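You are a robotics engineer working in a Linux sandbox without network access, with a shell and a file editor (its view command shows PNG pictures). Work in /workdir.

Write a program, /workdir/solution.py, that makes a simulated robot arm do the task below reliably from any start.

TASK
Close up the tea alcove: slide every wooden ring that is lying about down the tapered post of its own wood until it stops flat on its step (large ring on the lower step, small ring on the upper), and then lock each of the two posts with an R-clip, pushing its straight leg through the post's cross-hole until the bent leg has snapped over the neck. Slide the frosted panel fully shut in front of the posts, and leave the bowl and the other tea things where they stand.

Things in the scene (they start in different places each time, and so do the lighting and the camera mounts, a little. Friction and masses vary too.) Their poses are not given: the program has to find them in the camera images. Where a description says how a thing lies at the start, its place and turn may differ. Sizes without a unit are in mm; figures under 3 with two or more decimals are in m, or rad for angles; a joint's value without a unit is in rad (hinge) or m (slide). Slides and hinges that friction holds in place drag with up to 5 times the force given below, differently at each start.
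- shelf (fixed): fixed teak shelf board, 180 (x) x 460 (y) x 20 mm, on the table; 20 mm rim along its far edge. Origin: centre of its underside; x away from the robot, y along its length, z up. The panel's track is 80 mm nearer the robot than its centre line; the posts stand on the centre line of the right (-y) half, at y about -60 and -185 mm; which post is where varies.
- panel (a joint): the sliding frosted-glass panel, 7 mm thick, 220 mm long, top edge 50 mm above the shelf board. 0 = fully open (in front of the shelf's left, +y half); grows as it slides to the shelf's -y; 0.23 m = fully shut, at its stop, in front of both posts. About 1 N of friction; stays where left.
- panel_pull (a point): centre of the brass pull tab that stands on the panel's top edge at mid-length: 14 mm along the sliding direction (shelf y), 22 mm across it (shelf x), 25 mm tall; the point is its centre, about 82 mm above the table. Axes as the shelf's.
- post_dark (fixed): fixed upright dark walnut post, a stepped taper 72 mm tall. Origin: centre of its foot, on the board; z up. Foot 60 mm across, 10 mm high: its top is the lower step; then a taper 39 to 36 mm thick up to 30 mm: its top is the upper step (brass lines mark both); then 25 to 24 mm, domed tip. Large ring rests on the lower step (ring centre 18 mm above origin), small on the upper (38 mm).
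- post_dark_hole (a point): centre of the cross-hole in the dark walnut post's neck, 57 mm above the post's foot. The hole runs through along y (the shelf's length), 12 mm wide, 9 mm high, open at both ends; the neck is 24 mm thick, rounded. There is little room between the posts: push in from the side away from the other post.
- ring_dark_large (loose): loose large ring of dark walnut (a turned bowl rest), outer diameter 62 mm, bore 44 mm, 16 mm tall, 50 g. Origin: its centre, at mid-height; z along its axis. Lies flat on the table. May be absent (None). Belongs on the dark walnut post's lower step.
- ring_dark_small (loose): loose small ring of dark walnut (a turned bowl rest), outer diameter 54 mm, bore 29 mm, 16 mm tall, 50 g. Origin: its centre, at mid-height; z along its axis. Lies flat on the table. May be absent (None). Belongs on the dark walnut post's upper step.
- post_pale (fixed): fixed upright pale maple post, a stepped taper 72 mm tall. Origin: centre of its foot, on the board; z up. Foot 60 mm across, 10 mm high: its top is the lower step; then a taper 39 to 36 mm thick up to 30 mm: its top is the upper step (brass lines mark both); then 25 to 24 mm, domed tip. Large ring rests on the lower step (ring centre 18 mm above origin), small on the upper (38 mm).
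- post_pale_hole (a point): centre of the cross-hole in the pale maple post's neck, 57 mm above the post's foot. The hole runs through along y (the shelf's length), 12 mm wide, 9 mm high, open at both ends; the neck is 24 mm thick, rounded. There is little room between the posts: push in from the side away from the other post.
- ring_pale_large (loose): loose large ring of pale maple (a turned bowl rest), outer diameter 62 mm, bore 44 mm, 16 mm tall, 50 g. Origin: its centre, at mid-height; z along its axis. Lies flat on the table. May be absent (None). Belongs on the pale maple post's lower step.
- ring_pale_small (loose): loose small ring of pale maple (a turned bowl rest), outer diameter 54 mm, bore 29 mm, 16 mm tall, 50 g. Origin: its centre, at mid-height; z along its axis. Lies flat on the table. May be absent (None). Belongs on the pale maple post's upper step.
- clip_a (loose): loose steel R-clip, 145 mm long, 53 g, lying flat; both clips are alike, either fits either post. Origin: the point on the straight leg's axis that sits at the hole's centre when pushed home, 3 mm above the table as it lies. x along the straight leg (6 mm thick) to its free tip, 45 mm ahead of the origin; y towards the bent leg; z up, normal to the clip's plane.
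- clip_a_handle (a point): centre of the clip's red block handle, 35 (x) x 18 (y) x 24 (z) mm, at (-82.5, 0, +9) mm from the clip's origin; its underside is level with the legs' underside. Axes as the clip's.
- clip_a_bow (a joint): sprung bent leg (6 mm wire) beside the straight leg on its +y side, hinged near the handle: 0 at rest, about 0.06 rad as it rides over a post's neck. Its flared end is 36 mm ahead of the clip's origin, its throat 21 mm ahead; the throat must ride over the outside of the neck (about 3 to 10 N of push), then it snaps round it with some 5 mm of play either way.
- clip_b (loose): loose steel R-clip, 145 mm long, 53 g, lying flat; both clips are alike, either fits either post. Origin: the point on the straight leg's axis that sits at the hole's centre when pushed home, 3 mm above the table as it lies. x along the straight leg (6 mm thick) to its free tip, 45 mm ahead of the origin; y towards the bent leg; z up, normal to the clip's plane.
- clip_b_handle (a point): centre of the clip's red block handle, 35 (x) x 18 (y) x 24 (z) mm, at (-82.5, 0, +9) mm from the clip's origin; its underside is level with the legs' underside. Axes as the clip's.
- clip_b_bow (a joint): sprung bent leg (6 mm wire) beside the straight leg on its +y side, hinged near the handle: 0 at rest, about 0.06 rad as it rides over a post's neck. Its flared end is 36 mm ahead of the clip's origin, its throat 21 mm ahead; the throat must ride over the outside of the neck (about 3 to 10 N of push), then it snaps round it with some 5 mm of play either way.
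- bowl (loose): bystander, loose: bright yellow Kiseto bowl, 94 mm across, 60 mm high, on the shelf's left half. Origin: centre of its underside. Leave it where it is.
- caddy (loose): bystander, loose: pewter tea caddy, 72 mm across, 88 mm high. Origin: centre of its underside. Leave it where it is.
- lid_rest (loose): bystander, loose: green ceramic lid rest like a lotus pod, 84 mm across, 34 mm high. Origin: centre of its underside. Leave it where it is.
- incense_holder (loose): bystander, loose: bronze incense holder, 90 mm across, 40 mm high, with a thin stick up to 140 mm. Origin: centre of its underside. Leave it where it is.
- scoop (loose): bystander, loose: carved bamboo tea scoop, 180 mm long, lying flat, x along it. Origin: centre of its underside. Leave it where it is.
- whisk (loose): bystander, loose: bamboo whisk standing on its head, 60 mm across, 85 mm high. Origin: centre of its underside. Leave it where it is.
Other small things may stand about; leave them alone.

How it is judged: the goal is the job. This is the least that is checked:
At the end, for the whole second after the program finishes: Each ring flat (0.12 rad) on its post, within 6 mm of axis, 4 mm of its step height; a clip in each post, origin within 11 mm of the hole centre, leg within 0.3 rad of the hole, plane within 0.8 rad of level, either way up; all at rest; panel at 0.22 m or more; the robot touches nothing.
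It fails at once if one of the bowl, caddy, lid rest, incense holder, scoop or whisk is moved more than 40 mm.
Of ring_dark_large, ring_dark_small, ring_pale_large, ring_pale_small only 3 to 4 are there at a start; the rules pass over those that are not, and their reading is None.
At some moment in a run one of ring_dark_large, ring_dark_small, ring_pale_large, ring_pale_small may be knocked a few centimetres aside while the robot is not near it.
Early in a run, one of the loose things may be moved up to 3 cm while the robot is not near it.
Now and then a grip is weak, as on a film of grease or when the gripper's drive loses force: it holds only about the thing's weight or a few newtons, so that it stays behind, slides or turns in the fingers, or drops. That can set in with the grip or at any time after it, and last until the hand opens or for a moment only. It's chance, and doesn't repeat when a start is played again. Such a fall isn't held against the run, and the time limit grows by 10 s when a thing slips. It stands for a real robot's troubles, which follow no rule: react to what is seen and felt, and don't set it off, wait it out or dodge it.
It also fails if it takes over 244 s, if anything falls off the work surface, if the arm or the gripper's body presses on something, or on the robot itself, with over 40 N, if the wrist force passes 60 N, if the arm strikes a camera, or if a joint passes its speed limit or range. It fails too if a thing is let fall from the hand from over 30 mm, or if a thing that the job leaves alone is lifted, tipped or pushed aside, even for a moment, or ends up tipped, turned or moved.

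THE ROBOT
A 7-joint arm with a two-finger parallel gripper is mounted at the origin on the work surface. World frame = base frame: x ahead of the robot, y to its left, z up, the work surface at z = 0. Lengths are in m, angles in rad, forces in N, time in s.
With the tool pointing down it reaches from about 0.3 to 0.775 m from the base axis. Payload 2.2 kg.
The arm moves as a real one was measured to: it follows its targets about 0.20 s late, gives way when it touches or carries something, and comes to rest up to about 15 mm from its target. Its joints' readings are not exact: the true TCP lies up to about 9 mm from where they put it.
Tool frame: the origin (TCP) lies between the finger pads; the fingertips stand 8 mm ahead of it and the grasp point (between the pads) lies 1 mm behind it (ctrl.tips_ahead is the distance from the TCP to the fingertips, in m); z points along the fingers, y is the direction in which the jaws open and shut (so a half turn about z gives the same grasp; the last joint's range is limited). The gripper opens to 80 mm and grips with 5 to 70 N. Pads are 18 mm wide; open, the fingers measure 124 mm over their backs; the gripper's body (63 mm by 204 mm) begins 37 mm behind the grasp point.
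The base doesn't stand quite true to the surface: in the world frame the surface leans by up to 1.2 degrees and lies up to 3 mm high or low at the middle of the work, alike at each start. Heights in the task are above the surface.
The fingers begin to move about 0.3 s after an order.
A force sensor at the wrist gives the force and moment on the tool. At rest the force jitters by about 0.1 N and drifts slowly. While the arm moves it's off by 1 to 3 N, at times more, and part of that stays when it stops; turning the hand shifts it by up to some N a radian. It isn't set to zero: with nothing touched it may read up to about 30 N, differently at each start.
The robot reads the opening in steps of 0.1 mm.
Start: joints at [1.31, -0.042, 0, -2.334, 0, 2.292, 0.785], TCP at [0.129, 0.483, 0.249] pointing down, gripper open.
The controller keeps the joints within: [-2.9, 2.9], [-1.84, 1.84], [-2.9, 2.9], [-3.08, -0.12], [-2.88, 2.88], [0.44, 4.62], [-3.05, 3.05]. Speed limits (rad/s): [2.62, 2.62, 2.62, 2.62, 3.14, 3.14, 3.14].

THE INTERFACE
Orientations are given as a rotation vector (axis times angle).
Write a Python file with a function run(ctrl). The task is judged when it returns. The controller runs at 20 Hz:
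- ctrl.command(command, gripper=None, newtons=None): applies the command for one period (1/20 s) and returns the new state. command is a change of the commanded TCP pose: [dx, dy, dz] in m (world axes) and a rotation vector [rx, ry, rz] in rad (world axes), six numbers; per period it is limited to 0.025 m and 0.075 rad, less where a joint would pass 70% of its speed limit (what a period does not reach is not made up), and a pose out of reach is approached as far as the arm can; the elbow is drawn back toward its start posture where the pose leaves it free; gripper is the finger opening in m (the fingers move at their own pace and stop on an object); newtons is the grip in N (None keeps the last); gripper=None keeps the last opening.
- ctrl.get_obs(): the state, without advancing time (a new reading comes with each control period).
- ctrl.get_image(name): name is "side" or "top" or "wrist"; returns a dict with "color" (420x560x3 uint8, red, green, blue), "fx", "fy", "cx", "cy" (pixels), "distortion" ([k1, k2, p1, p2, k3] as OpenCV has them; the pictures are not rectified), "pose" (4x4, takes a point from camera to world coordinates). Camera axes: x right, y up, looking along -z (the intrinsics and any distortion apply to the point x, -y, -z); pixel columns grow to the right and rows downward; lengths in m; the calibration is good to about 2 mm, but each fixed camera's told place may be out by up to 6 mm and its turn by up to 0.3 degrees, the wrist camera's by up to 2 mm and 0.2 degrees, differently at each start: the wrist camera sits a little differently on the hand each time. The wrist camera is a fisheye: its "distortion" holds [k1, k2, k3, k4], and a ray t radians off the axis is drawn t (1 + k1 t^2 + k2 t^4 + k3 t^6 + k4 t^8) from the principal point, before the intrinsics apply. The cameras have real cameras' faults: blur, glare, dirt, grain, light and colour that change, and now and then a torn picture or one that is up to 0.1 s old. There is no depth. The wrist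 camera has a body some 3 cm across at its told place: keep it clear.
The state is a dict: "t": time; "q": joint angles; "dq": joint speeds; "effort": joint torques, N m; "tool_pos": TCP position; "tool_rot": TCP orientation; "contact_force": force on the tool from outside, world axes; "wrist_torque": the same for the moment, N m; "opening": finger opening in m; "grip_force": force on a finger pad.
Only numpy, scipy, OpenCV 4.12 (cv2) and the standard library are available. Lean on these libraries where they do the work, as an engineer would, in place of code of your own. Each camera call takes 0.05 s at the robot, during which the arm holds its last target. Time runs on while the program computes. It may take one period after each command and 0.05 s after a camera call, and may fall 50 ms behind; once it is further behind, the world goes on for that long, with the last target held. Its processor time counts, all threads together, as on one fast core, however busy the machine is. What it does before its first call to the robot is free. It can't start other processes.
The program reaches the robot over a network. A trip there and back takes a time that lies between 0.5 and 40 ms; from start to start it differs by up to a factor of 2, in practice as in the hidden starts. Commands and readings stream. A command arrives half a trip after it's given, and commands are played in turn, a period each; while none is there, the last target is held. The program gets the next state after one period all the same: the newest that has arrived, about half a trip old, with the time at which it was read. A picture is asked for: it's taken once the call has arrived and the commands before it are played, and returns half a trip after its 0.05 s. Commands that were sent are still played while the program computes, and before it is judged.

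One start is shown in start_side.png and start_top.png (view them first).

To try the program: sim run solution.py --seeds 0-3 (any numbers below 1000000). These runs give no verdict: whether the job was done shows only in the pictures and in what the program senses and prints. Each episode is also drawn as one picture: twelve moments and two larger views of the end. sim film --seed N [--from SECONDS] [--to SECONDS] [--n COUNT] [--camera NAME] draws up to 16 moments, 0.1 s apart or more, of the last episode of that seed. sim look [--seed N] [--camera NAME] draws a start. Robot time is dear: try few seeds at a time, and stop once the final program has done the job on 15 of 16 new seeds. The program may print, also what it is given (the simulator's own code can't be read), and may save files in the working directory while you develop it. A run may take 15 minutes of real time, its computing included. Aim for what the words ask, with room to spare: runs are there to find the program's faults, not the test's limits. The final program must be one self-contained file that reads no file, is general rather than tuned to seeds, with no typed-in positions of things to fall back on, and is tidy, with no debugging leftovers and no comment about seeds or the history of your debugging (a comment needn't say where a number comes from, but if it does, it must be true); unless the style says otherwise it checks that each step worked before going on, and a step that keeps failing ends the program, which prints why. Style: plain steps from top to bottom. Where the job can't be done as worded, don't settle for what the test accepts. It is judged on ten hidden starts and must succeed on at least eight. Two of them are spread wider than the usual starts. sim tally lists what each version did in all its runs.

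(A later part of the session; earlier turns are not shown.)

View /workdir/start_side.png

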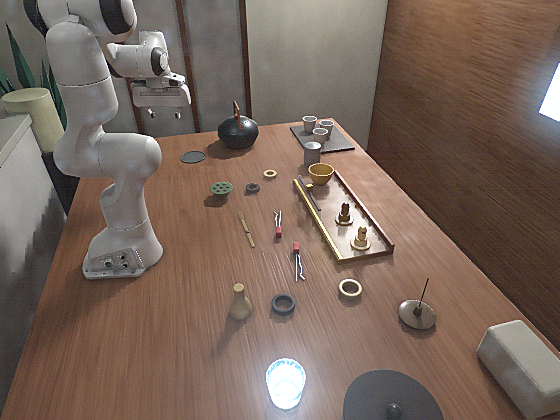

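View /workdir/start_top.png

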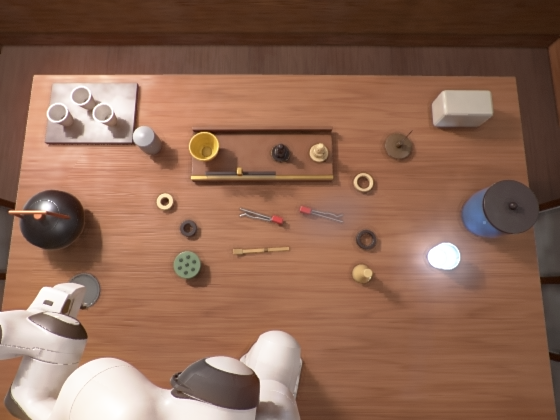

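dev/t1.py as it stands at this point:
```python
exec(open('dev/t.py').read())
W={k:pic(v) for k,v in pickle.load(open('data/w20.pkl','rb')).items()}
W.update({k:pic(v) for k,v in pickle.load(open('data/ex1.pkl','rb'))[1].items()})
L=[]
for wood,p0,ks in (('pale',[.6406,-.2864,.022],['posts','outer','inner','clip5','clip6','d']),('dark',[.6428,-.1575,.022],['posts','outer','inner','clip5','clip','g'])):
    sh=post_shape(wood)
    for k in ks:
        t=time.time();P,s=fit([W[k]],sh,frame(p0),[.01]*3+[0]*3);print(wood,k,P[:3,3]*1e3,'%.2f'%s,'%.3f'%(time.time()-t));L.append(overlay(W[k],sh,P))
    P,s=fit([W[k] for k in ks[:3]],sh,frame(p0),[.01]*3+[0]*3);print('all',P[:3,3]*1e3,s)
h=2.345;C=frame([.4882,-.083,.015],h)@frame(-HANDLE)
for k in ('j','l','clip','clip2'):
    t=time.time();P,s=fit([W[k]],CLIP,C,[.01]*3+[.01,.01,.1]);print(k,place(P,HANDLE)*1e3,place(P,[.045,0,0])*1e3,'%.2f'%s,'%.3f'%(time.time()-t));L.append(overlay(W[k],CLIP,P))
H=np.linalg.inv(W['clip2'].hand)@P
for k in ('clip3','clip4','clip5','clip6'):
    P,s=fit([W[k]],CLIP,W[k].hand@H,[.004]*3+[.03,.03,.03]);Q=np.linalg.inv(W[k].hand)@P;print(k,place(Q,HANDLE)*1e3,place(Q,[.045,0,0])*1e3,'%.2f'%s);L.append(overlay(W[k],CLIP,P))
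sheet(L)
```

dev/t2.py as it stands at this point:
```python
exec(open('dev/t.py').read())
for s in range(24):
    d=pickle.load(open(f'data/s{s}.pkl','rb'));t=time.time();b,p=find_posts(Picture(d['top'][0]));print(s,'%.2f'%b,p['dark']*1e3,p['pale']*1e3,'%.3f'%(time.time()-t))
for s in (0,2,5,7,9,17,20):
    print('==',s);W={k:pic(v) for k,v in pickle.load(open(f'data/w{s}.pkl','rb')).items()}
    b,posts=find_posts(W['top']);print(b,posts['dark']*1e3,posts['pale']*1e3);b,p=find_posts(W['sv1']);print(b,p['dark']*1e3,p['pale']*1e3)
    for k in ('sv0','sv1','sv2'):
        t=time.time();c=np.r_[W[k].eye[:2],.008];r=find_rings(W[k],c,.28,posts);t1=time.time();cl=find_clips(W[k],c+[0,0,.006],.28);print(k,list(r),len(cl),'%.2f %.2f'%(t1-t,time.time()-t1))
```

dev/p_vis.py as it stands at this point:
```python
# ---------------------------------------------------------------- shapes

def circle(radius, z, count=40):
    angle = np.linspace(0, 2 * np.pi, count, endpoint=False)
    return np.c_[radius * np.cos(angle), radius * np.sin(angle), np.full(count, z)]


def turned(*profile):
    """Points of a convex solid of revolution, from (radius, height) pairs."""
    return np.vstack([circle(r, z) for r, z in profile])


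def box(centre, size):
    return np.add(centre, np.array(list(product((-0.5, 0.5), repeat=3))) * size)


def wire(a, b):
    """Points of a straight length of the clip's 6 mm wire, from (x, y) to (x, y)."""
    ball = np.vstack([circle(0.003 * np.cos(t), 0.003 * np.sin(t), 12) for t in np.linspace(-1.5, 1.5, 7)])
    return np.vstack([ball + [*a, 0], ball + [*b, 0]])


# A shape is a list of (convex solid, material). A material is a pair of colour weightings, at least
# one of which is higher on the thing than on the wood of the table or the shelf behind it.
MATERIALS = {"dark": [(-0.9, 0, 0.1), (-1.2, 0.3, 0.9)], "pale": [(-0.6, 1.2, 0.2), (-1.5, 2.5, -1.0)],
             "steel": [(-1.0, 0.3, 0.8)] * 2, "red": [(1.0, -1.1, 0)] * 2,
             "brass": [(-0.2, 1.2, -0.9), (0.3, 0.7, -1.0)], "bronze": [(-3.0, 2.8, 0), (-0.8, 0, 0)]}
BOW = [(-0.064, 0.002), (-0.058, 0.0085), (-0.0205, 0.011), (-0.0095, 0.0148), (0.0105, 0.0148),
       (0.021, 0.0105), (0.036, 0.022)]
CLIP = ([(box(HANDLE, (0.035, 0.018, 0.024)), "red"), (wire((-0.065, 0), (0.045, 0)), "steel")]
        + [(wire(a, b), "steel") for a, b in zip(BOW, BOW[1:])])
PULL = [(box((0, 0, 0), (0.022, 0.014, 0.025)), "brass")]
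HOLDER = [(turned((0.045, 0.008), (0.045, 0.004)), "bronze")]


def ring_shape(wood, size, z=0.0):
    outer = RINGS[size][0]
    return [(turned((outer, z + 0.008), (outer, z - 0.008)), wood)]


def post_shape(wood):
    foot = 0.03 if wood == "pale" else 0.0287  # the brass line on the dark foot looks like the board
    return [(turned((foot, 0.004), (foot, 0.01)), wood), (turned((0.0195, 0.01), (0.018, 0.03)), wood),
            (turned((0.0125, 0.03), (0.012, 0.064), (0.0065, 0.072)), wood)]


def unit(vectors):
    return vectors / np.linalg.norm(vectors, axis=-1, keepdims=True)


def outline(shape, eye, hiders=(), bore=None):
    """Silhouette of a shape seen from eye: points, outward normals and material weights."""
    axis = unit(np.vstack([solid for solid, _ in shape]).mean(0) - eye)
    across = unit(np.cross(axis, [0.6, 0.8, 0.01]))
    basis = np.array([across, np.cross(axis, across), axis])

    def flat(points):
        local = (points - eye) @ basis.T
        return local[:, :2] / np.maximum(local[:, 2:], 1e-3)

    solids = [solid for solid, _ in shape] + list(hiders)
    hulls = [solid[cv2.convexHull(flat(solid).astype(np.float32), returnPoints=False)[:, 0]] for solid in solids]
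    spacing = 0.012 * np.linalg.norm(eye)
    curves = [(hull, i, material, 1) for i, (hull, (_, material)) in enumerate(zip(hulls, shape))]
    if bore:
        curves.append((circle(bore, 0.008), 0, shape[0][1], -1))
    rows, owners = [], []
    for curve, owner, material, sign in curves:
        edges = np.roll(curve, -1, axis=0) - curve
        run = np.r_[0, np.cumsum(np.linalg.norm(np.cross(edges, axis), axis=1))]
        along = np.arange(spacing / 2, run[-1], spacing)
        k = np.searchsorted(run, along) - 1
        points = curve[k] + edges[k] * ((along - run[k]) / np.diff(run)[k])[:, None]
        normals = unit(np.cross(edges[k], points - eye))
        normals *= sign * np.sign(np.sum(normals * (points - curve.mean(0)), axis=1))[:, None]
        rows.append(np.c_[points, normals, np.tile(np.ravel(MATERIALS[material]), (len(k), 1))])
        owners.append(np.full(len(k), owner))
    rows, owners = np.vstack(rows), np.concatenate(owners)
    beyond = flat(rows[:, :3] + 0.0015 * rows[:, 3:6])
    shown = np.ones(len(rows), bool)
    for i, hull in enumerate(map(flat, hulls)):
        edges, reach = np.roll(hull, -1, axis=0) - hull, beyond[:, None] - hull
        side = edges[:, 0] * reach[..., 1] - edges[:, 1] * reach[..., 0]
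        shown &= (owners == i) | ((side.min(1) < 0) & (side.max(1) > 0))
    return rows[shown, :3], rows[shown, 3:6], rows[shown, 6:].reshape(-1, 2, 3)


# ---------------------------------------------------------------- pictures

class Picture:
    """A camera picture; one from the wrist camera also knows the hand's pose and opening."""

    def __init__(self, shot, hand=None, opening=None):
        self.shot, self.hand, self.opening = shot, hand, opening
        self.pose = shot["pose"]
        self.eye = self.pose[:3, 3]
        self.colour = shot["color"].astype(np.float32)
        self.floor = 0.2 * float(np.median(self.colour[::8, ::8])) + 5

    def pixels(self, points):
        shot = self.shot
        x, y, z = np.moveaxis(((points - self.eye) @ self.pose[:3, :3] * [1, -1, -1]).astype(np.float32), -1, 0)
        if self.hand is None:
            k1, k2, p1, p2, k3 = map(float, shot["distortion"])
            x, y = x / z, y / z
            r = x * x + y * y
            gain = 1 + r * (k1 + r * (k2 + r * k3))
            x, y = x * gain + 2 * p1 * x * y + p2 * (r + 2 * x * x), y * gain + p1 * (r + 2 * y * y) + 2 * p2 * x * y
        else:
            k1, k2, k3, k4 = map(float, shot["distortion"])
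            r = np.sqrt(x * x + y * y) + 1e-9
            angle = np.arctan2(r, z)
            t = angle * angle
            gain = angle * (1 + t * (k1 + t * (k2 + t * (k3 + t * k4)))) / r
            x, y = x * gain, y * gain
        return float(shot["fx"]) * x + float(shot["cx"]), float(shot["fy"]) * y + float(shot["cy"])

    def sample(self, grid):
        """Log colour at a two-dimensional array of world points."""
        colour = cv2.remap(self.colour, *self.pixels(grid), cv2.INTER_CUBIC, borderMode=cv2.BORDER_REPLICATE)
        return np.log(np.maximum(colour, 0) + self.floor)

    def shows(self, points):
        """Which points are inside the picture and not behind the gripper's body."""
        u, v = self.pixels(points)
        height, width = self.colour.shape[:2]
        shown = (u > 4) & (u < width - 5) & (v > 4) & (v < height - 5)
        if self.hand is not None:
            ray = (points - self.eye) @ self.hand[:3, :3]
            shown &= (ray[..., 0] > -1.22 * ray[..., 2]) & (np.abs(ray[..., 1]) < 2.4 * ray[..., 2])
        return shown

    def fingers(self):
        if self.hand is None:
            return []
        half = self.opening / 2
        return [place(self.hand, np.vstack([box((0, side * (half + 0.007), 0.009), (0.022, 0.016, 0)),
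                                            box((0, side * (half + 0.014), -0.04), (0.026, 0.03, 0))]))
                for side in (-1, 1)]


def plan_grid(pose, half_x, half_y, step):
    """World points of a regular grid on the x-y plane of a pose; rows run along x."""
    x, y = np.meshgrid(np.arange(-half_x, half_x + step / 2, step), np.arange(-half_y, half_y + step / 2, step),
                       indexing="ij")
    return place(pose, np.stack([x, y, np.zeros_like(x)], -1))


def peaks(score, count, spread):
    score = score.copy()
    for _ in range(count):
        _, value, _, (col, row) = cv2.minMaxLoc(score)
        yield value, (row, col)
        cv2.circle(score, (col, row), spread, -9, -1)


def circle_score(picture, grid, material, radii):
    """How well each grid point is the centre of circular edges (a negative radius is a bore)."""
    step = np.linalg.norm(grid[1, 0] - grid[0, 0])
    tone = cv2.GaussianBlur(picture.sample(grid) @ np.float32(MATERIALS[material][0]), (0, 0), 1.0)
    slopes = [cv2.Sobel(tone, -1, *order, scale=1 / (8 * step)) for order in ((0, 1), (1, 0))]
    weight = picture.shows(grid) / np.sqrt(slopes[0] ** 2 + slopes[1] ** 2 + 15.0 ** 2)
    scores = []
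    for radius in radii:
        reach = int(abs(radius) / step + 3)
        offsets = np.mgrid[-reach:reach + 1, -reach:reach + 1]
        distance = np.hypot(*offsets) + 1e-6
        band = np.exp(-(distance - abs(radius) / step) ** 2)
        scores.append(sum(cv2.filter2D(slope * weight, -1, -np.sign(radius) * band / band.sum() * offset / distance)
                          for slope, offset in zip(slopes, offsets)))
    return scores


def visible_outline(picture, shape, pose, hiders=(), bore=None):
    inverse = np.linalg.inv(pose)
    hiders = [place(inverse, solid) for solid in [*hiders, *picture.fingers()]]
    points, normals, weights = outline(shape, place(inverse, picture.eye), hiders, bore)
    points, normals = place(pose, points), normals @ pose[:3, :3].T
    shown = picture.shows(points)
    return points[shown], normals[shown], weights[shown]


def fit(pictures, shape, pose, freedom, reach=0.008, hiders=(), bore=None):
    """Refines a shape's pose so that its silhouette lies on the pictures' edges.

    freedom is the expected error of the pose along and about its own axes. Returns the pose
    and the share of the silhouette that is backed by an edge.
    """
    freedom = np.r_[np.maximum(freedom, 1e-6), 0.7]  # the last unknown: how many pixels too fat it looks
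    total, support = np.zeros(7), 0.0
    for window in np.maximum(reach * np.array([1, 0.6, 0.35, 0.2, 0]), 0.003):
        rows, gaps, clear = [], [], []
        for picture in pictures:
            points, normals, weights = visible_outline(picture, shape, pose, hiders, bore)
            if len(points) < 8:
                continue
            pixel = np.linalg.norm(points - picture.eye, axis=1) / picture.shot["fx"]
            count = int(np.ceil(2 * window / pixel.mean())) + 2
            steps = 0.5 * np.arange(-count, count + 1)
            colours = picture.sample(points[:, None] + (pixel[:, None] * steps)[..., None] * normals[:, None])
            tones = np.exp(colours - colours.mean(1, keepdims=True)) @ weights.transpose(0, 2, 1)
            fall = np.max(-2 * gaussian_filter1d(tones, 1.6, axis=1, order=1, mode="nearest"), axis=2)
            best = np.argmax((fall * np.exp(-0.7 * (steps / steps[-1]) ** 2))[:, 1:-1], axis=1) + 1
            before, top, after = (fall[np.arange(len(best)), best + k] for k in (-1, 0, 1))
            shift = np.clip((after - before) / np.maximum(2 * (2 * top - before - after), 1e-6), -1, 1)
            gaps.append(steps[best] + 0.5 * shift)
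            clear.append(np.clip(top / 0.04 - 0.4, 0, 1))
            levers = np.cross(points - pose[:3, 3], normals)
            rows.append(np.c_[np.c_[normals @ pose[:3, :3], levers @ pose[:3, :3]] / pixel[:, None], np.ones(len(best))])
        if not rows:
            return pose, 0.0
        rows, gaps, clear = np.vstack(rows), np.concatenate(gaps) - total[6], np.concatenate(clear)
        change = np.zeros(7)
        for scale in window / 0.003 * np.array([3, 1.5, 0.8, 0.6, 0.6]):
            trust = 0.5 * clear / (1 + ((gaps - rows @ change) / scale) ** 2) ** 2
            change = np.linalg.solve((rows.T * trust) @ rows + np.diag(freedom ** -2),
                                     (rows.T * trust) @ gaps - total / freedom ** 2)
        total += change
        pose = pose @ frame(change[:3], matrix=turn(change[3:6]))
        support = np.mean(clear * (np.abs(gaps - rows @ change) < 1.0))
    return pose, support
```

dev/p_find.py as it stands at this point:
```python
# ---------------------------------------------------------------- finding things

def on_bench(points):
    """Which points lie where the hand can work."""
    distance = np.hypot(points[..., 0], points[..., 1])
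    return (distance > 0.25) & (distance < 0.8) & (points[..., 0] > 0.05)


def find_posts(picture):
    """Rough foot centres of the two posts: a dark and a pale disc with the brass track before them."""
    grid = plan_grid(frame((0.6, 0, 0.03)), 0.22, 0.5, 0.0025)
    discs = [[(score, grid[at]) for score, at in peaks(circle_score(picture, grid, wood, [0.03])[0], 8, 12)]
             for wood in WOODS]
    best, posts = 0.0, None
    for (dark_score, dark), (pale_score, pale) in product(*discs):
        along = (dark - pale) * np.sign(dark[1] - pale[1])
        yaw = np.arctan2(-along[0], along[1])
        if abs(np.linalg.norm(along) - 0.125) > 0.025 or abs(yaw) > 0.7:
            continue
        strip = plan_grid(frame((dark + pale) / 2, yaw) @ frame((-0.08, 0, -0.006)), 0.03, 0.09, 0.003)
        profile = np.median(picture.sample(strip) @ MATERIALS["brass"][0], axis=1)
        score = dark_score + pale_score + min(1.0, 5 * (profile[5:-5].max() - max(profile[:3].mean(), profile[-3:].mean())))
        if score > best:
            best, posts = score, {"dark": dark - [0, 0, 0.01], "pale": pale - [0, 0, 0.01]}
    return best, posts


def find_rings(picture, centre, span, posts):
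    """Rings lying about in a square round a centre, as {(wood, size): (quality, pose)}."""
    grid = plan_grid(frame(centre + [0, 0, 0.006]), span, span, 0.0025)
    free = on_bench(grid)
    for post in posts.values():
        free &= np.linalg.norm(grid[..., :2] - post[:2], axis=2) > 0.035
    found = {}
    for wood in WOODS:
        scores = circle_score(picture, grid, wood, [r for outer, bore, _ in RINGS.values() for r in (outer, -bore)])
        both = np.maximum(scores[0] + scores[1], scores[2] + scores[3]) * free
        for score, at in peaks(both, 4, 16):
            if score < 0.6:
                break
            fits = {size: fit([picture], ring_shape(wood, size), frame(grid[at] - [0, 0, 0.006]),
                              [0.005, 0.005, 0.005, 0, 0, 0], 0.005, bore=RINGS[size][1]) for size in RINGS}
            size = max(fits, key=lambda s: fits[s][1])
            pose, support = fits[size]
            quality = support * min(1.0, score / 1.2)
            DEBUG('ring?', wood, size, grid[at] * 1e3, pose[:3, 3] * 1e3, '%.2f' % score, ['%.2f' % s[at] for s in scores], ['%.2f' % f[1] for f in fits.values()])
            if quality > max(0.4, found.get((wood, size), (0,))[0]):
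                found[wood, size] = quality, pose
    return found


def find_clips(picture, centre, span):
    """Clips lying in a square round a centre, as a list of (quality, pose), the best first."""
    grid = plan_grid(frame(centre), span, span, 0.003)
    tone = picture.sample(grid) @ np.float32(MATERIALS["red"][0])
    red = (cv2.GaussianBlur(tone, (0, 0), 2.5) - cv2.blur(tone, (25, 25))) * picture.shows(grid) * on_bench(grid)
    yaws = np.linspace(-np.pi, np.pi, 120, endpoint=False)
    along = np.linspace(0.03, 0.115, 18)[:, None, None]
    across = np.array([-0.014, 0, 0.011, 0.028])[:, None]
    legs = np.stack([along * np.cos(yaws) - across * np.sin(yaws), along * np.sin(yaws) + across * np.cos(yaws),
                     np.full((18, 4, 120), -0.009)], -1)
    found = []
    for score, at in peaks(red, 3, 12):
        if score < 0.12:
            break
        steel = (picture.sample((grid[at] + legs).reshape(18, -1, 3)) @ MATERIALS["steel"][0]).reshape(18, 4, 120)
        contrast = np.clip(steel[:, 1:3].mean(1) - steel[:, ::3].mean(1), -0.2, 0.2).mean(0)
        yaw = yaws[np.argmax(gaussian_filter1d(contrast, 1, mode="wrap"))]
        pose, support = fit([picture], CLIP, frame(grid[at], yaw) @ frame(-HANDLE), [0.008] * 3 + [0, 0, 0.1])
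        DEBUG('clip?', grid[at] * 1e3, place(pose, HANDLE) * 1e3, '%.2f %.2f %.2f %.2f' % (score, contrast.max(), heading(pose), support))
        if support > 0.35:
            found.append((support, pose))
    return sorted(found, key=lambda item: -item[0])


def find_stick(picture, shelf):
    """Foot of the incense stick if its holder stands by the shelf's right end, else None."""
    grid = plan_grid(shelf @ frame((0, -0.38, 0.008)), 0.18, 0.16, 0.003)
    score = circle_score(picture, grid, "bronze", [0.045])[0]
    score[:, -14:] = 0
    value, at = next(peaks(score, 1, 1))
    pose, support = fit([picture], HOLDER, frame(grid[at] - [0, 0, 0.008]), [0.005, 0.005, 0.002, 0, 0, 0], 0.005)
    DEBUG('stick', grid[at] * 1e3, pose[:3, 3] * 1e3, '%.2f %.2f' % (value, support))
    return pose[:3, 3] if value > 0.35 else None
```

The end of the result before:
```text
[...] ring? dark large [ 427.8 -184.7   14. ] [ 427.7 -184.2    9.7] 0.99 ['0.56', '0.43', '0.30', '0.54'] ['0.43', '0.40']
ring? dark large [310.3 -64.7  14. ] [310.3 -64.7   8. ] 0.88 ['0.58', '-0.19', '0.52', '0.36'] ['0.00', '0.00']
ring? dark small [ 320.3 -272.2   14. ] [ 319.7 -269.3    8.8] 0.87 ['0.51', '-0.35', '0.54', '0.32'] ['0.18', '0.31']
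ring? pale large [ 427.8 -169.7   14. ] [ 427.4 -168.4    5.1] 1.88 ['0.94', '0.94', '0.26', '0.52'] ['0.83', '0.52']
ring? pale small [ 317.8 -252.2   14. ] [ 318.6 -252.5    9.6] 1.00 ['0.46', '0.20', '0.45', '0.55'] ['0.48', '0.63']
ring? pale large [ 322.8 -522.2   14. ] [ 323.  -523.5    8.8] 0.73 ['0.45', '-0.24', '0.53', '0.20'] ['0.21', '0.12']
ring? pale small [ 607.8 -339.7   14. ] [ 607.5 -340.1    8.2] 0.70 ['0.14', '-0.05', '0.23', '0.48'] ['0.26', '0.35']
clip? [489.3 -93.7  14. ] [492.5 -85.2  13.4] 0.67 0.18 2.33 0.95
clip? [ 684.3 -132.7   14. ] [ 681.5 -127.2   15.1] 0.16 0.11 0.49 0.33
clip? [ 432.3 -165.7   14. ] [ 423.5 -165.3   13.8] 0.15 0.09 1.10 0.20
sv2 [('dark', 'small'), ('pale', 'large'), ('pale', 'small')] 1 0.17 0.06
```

```bash
cd /workdir; cat > dev/t3.py <<'E'
exec(open('dev/t.py').read())
L=[]
for s,k,x,y in ((0,'sv0',.475,.351),(2,'sv2',.6,-.362),(2,'sv2',.4,-.39),(5,'sv0',.443,.264),(7,'sv0',.59,.317),(7,'sv2',.57,-.442),(9,'sv0',.6,.4),(9,'sv2',.55,-.245),(9,'sv1',.55,-.245),(17,'sv2',.47,-.275),(20,'sv0',.5,.475),(20,'sv2',.463,-.49)):
    W={k:pic(v) for k,v in pickle.load(open(f'data/w{s}.pkl','rb')).items()}
    g=plan_grid(frame((x,y,.014)),.05,.05,.000334)[::-1,::-1][:300,:300];c=np.exp(W[k].sample(g))-W[k].floor
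    L.append((c*200/np.percentile(c,98)).clip(0,255).astype('u1')[...,::-1])
sheet(L,6)
E
python3 dev/t3.py
```

View /workdir/m.png

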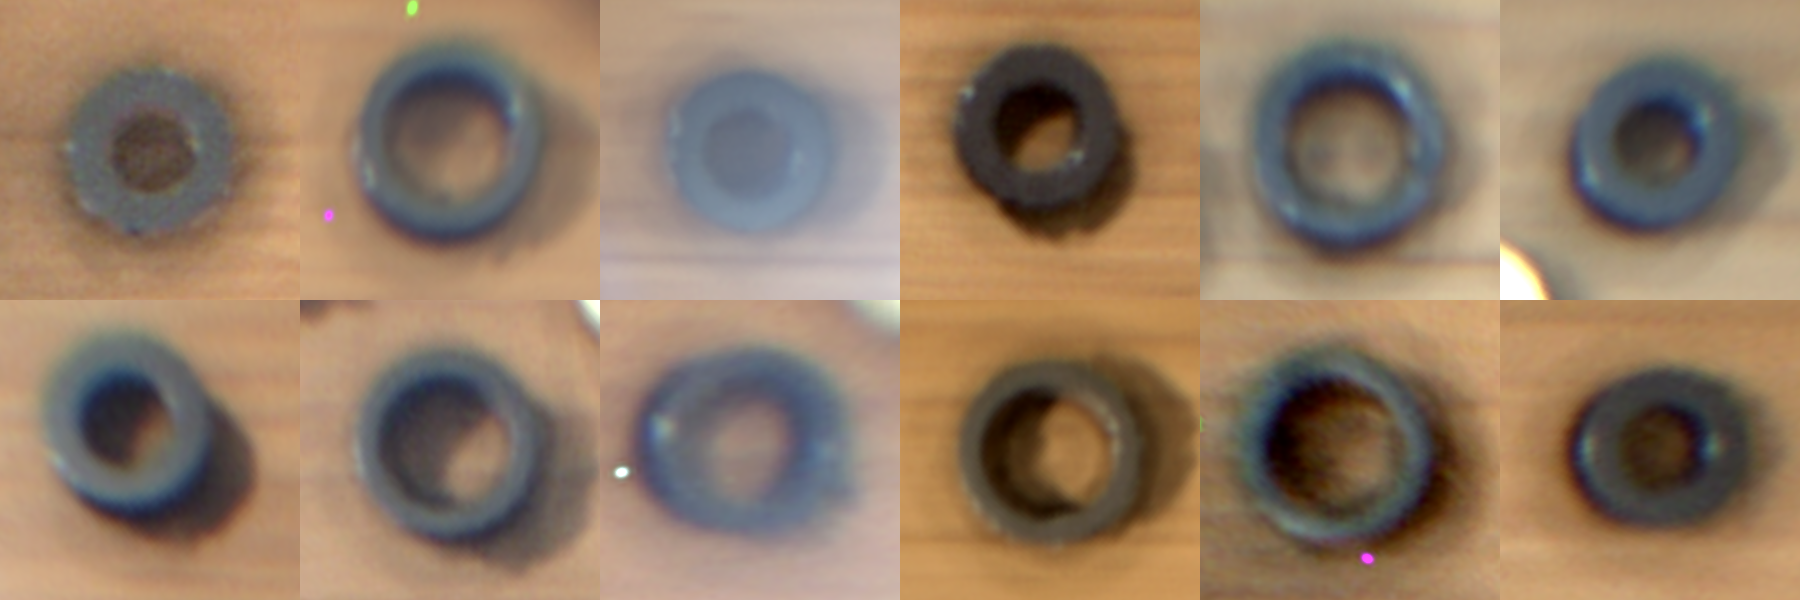

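```bash
cd /workdir; sed -i 's/"dark": \[(-0.9, 0, 0.1), (-1.2, 0.3, 0.9)\]/"dark": [(-1.6, 0.5, 1.3), (-0.5, 0, 0)]/' dev/p_vis.py; sed -i 's/both = np.maximum(scores\[0\] + scores\[1\], scores\[2\] + scores\[3\]) \* free/both = np.maximum(2 * scores[0] + scores[1], 2 * scores[2] + scores[3]) \/ 3 * free/; s/if score < 0.6:/if score < 0.5:/; s/min(1.0, score \/ 1.2)/score/' dev/p_find.py; python3 dev/t2.py | grep -v '^clip?' | tail -n +20; python3 dev/t1.py | grep -A7 dark\ posts
cat > dev/t4.py <<'E'
exec(open('dev/t.py').read())
for s in range(24):
    d=pickle.load(open(f'data/s{s}.pkl','rb'));P=Picture(d['top'][0]);b,p=find_posts(P);out=[]
    DEBUG=lambda *a:out.append('%s%s %s'%(a[1][0],a[2][0].upper(),a[5]))
    find_rings(P,np.array([.5,0,.008]),.6,p);print(s,'%.2f'%b,out)
E
python3 dev/t4.py
```

```text
19 2.42 [ 665. -250.   20.] [ 675. -125.   20.] 0.037
20 2.75 [ 637.5 -155.    20. ] [ 637.5 -282.5   20. ] 0.038
21 2.47 [660.  -82.5  20. ] [ 650. -210.   20.] 0.039
22 2.76 [695.  -27.5  20. ] [ 697.5 -152.5   20. ] 0.038
23 2.27 [ 677.5 -122.5   20. ] [ 670.  -247.5   20. ] 0.039
== 0
2.636859039465585 [ 687.5 -147.5   20. ] [697.5 -22.5  20. ]
2.4443706274032593 [ 695. -160.   20.] [702.5 -27.5  20. ]
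ring? dark small [473.3 351.4  14. ] [474.4 350.9  10. ] 0.94 ['0.88', '-0.40', '0.95', '0.92'] ['0.58', '0.85']
ring? dark small [483.3 498.9  14. ] [485.4 498.9   9.6] 0.88 ['0.86', '-0.31', '0.92', '0.80'] ['0.64', '0.90']
ring? pale small [488.3 501.4  14. ] [487.3 501.5   8.5] 0.94 ['0.88', '-0.25', '0.94', '0.96'] ['0.61', '0.87']
ring? pale small [475.8 351.4  14. ] [476.3 351.7   8.6] 0.59 ['0.05', '-0.03', '0.46', '0.86'] ['0.43', '0.58']
sv0 [('dark', 'small'), ('pale', 'small')] 3 0.14 0.07
ring? dark large [ 495.3 -175.2   14. ] [ 494.7 -177.     7.4] 0.90 ['0.93', '0.84', '0.35', '0.58'] ['0.88', '0.70']
ring? pale large [ 495.3 -177.7   14. ] [ 495.  -178.5    7.7] 0.87 ['0.88', '0.85', '0.22', '0.55'] ['0.81', '0.66']
sv1 [('dark', 'large'), ('pale', 'large')] 2 0.10 0.07
ring? dark large [ 492.7 -179.6   14. ] [ 494.  -178.6    6.1] 0.91 ['0.92', '0.90', '0.33', '0.49'] ['0.83', '0.45']
ring? pale large [ 495.2 -177.1   14. ] [ 495.4 -178.     6.1] 0.94 ['0.93', '0.94', '0.24', '0.56'] ['0.85', '0.46']
sv2 [('dark', 'large'), ('pale', 'large')] 0 0.10 0.01
== 2
2.363265256086989 [645.   0.  20.] [ 637.5 -125.    20. ]
2.637534737586975 [650.   -7.5  20. ] [ 635. -130.   20.]
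ring? dark small [538.3 384.   14. ] [541.5 385.2  11.1] 0.81 ['0.77', '-0.23', '0.85', '0.75'] ['0.67', '0.77']
ring? pale small [545.8 386.5  14. ] [544.3 386.9   9.3] 0.95 ['0.82', '-0.25', '0.94', '0.96'] ['0.57', '0.82']
sv0 [('dark', 'small'), ('pale', 'small')] 2 0.10 0.05
sv1 [] 2 0.06 0.05
ring? dark large [ 600.3 -362.2   14. ] [ 602.5 -361.2    9.3] 0.91 ['0.94', '0.84', '0.46', '0.79'] ['0.57', '0.53']
ring? dark small [ 400.3 -389.7   14. ] [ 399.7 -390.7    8.4] 0.71 ['0.84', '-0.58', '0.89', '0.35'] ['0.52', '0.64']
sv2 [('dark', 'large'), ('dark', 'small')] 1 0.10 0.03
== 5
2.766300082206726 [682.5  35.   20. ] [677.5 -90.   20. ]
2.4637722969055176 [697.5  30.   20. ] [690. -95.  20.]
ring? dark small [450.8 269.   14. ] [450.8 268.8   8.2] 0.95 ['0.68', '-0.50', '0.95', '0.96'] ['0.60', '0.88']
ring? dark large [558.3 366.5  14. ] [558.3 365.9   9.6] 0.93 ['0.91', '0.97', '-0.06', '0.23'] ['0.78', '0.52']
ring? pale large [563.3 366.5  14. ] [561.3 366.8   9.1] 0.92 ['0.90', '0.96', '-0.12', '0.48'] ['0.82', '0.51']
sv0 [('dark', 'small'), ('dark', 'large'), ('pale', 'large')] 1 0.12 0.07
ring? dark small [453.  264.5  14. ] [453.1 267.7  10.1] 0.85 ['0.66', '-0.48', '0.82', '0.90'] ['0.44', '0.76']
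sv1 [('dark', 'small')] 3 0.08 0.08
ring? dark small [ 550.3 -407.3   14. ] [ 551.9 -409.6    7.6] 0.95 ['0.71', '-0.50', '0.95', '0.93'] ['0.73', '0.80']
ring? pale small [ 552.8 -409.8   14. ] [ 553.7 -411.     6.9] 0.97 ['0.84', '-0.51', '0.97', '0.97'] ['0.28', '0.81']
ring? pale small [ 332.8 -232.3   14. ] [ 330.8 -230.4   10.2] 0.55 ['0.43', '-0.26', '0.62', '0.40'] ['0.52', '0.58']
sv2 [('dark', 'small'), ('pale', 'small')] 1 0.12 0.07
== 7
2.6898075342178345 [ 667.5 -177.5   20. ] [675. -55.  20.]
2.59822678565979 [ 685.  -192.5   20. ] [685.  -57.5  20. ]
ring? dark large [590.8 319.   14. ] [593.8 317.7   9.5] 0.91 ['0.91', '0.92', '0.11', '0.53'] ['0.71', '0.47']
ring? dark large [570.8 406.5  14. ] [571.4 405.6   9.8] 0.89 ['0.87', '0.92', '-0.02', '0.14'] ['0.76', '0.64']
ring? pale large [573.3 406.5  14. ] [573.8 406.8  10.1] 0.90 ['0.87', '0.96', '-0.10', '0.53'] ['0.81', '0.49']
sv0 [('dark', 'large'), ('pale', 'large')] 1 0.12 0.07
ring? dark small [ 693.  -202.9   14. ] [ 692.2 -203.2    9. ] 0.61 ['0.83', '0.18', '0.57', '0.21'] ['0.63', '0.73']
sv1 [('dark', 'small')] 2 0.08 0.07
ring? dark small [ 570.2 -442.5   14. ] [ 573.5 -445.7    9.9] 0.93 ['0.76', '-0.57', '0.93', '0.93'] ['0.61', '0.74']
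ring? dark small [ 507.7 -377.5   14. ] [ 511.  -379.1    7.3] 0.92 ['0.60', '-0.57', '0.93', '0.88'] ['0.79', '0.81']
ring? dark small [ 702.7 -170.    14. ] [ 705.3 -172.     9. ] 0.54 ['0.41', '-0.17', '0.50', '0.61'] ['0.65', '0.74']
ring? pale small [ 512.7 -380.    14. ] [ 512.3 -380.4    6.3] 0.96 ['0.78', '-0.49', '0.97', '0.96'] ['0.60', '0.83']
ring? pale small [ 337.7 -252.5   14. ] [ 339.4 -256.2    8. ] 0.56 ['0.51', '-0.04', '0.55', '0.57'] ['0.48', '0.61']
sv2 [('dark', 'small'), ('pale', 'small')] 1 0.16 0.03
== 9
2.5524523456891384 [ 695. -125.   20.] [692.5   0.   20. ]
2.4147300124168396 [ 705.  -142.5   20. ] [697.5 -10.   20. ]
ring? dark small [603.3 406.5  14. ] [609.4 407.4  11.8] 0.91 ['0.81', '-0.27', '0.91', '0.91'] ['0.41', '0.68']
ring? dark small [465.8 311.5  14. ] [469.2 312.3   8.5] 0.87 ['0.71', '-0.37', '0.87', '0.86'] ['0.77', '0.96']
ring? pale small [470.8 314.   14. ] [470.9 312.9   9. ] 0.97 ['0.73', '-0.35', '0.96', '0.98'] ['0.61', '1.00']
sv0 [('dark', 'small'), ('pale', 'small')] 1 0.12 0.05
ring? dark small [ 553.  -240.4   14. ] [ 553.3 -243.2   12.3] 0.75 ['0.77', '0.71', '0.34', '0.80'] ['0.68', '0.93']
ring? dark small [ 720.5 -150.4   14. ] [ 721.2 -151.6    9.8] 0.63 ['0.71', '-0.12', '0.70', '0.50'] ['0.49', '0.49']
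sv1 [('dark', 'small')] 2 0.10 0.08
ring? dark small [ 550.3 -244.8   14. ] [ 551.7 -244.    11.7] 0.86 ['0.93', '0.72', '0.49', '0.72'] ['0.58', '0.64']
ring? dark large [ 612.8 -314.8   14. ] [ 613.5 -315.8    7.2] 0.84 ['0.87', '0.78', '0.29', '0.13'] ['0.79', '0.51']
ring? pale large [ 615.3 -314.8   14. ] [ 615.7 -316.5    7.9] 0.92 ['0.91', '0.93', '0.19', '0.71'] ['0.79', '0.48']
sv2 [('dark', 'small'), ('dark', 'large'), ('pale', 'large')] 1 0.12 0.03
== 17
2.6429620186487828 [ 637.5 -297.5   20. ] [ 640. -175.   20.]
2.5262264609336853 [ 662.5 -332.5   20. ] [ 660. -190.   20.]
ring? dark small [415.8 259.   14. ] [417.6 257.6   6.9] 0.95 ['0.70', '-0.52', '0.95', '0.95'] ['0.78', '0.94']
ring? dark large [558.3 369.   14. ] [558.6 367.9   9.9] 0.92 ['0.91', '0.94', '0.01', '0.13'] ['0.82', '0.57']
ring? pale small [418.3 259.   14. ] [418.6 257.7   8.2] 0.98 ['0.77', '-0.43', '0.97', '0.98'] ['0.60', '0.92']
ring? pale large [560.8 369.   14. ] [561.1 369.    9.5] 0.93 ['0.92', '0.97', '-0.09', '0.21'] ['0.81', '0.56']
sv0 [('dark', 'small'), ('dark', 'large'), ('pale', 'small'), ('pale', 'large')] 1 0.14 0.06
ring? dark large [420.5 254.8  14. ] [424.9 253.8   4.4] 0.92 ['0.44', '-0.71', '0.91', '0.95'] ['0.55', '0.54']
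ring? dark small [ 665.5 -200.2   14. ] [ 666.5 -200.8   11.4] 0.62 ['0.71', '0.43', '0.00', '-0.04'] ['0.62', '0.80']
ring? pale small [420.5 257.3  14. ] [421.1 257.1   6.5] 0.96 ['0.67', '-0.64', '0.95', '0.98'] ['0.34', '0.80']
ring? pale small [ 665.5 -202.7   14. ] [ 667.9 -203.1   11.5] 0.60 ['0.78', '0.25', '0.32', '-0.25'] ['0.57', '0.75']
sv1 [('dark', 'large'), ('dark', 'small'), ('pale', 'small')] 2 0.14 0.07
ring? dark large [ 467.8 -274.7   14. ] [ 468.5 -274.4    6.9] 0.93 ['0.94', '0.93', '0.34', '-0.01'] ['0.91', '0.72']
ring? dark large [ 672.8 -319.7   14. ] [ 674.  -318.9    8.7] 0.59 ['0.64', '0.49', '0.14', '0.30'] ['0.58', '0.49']
ring? pale small [ 672.8 -187.2   14. ] [ 675.  -183.4   12. ] 0.58 ['0.67', '0.41', '0.30', '0.45'] ['0.44', '0.56']
sv2 [('dark', 'large')] 1 0.12 0.05
== 20
2.7530788977940888 [ 637.5 -155.    20. ] [ 637.5 -282.5   20. ]
2.4971330165863037 [ 650. -165.   20.] [ 645.  -287.5   20. ]
ring? dark small [415.8 354.   14. ] [416.8 353.5   8.5] 0.95 ['0.67', '-0.46', '0.95', '0.96'] ['0.78', '1.00']
ring? dark large [500.8 479.   14. ] [499.2 478.6   8.9] 0.91 ['0.89', '0.95', '-0.05', '0.55'] ['0.62', '0.51']
ring? pale small [418.3 354.   14. ] [417.7 354.2   9.6] 0.98 ['0.73', '-0.40', '0.97', '0.98'] ['0.59', '1.00']
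ring? pale small [500.8 481.5  14. ] [502.1 482.   10.3] 0.51 ['0.38', '0.78', '-0.37', '0.06'] ['0.48', '0.53']
sv0 [('dark', 'small'), ('dark', 'large'), ('pale', 'small')] 1 0.14 0.07
ring? dark large [ 428.  -162.6   14. ] [ 426.8 -165.5    6.3] 0.90 ['0.93', '0.83', '0.45', '0.59'] ['0.86', '0.61']
ring? dark large [288.  147.4  14. ] [288.  147.4   8. ] 0.50 ['0.54', '0.43', '0.20', '0.72'] ['0.00', '0.00']
ring? pale large [ 428.  -165.1   14. ] [ 426.9 -167.4    6.6] 0.93 ['0.94', '0.90', '0.33', '0.63'] ['0.88', '0.56']
sv1 [('dark', 'large'), ('pale', 'large')] 3 0.10 0.07
ring? dark small [ 462.8 -492.2   14. ] [ 464.6 -495.4    9.2] 0.93 ['0.64', '-0.56', '0.92', '0.94'] ['0.47', '0.58']
ring? dark large [ 425.3 -169.7   14. ] [ 426.3 -168.6    3.5] 0.89 ['0.88', '0.90', '0.39', '0.42'] ['0.82', '0.50']
ring? pale large [ 427.8 -169.7   14. ] [ 427.4 -168.4    5.1] 0.94 ['0.94', '0.94', '0.26', '0.52'] ['0.83', '0.52']
sv2 [('dark', 'small'), ('dark', 'large'), ('pale', 'large')] 1 0.12 0.07
dark posts [ 643.3 -159.8   24.9] 0.85 0.014
dark outer [ 643.1 -158.    21.3] 0.86 0.014
dark inner [ 643.4 -158.6   26.9] 0.96 0.014
dark clip5 [ 645.3 -156.8   21. ] 0.67 0.014
dark clip [ 641.2 -153.8   27.4] 0.68 0.015
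dark g [ 644.2 -158.7   26.4] 0.62 0.016
all [ 643.3 -159.2   23.3] 0.8249509429625591
j [488.6 -79.8  11.2] [402.1  13.9   2.4] 0.84 0.028
0 2.64 ['dL 0.93', 'dS 0.86', 'dS 0.85', 'dL 0.51', 'pL 0.93', 'pS 0.93']
1 2.50 ['dS 0.95', 'dS 0.91', 'dL 0.77', 'dS 0.56', 'pS 0.95', 'pS 0.61', 'pS 0.54']
2 2.36 ['dS 0.95', 'dS 0.76', 'dS 0.73', 'pS 0.96', 'pL 0.51']
3 2.50 ['dL 0.92', 'dL 0.83', 'dL 0.83', 'pS 0.96', 'pL 0.89']
4 2.55 ['dS 0.94', 'dL 0.91', 'dS 0.85', 'dL 0.73', 'pS 0.96', 'pL 0.93']
5 2.77 ['dS 0.91', 'dL 0.88', 'dS 0.81', 'pS 0.95', 'pL 0.89', 'pS 0.53']
6 2.10 ['dS 0.95', 'dL 0.90', 'dS 0.88', 'dL 0.65', 'pS 0.96', 'pL 0.92']
7 2.69 ['dL 0.94', 'dL 0.92', 'dS 0.87', 'dL 0.77', 'pS 0.97', 'pL 0.95']
8 2.64 ['dS 0.93', 'dL 0.91', 'dL 0.75', 'pS 0.97', 'pL 0.93']
9 2.55 ['dS 0.91', 'dL 0.91', 'dS 0.70', 'dL 0.68', 'pL 0.89', 'pS 0.83']
10 2.62 ['dS 0.95', 'dL 0.92', 'dS 0.87', 'dL 0.76', 'pS 0.97', 'pL 0.93']
11 2.02 ['dS 0.88', 'dL 0.58', 'pS 0.87']
12 2.57 ['dL 0.95', 'dL 0.93', 'dS 0.90', 'dL 0.56', 'pS 0.97', 'pL 0.95', 'pS 0.59']
13 2.68 ['dL 0.88', 'dL 0.82', 'dS 0.81', 'pS 0.95', 'pL 0.51']
14 2.69 ['dS 0.95', 'dL 0.91', 'dL 0.76', 'pS 0.94', 'pL 0.90', 'pS 0.51']
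15 2.61 ['dS 0.93', 'dL 0.92', 'dL 0.75', 'pS 0.96', 'pL 0.94', 'pL 0.54']
16 2.53 ['dL 0.95', 'dL 0.94', 'dS 0.86', 'dS 0.83', 'pS 0.96', 'pL 0.94', 'pS 0.53']
17 2.64 ['dS 0.96', 'dL 0.95', 'dL 0.80', 'pS 0.96', 'pL 0.95']
18 2.69 ['dS 0.91', 'dS 0.83', 'dL 0.73', 'pS 0.82']
19 2.42 ['dL 0.94', 'dL 0.88', 'dL 0.81', 'pS 0.96', 'pL 0.89']
20 2.75 ['dL 0.92', 'dL 0.88', 'dS 0.85', 'dL 0.81', 'pS 0.95', 'pL 0.93']
21 2.47 ['dS 0.93', 'dL 0.91', 'dS 0.88', 'dL 0.74', 'pS 0.96', 'pL 0.92']
22 2.76 ['dS 0.86', 'dS 0.85', 'dL 0.76', 'pS 0.94']
23 2.27 ['dS 0.96', 'dL 0.94', 'dS 0.85', 'dL 0.78', 'pS 0.97', 'pL 0.95']
```

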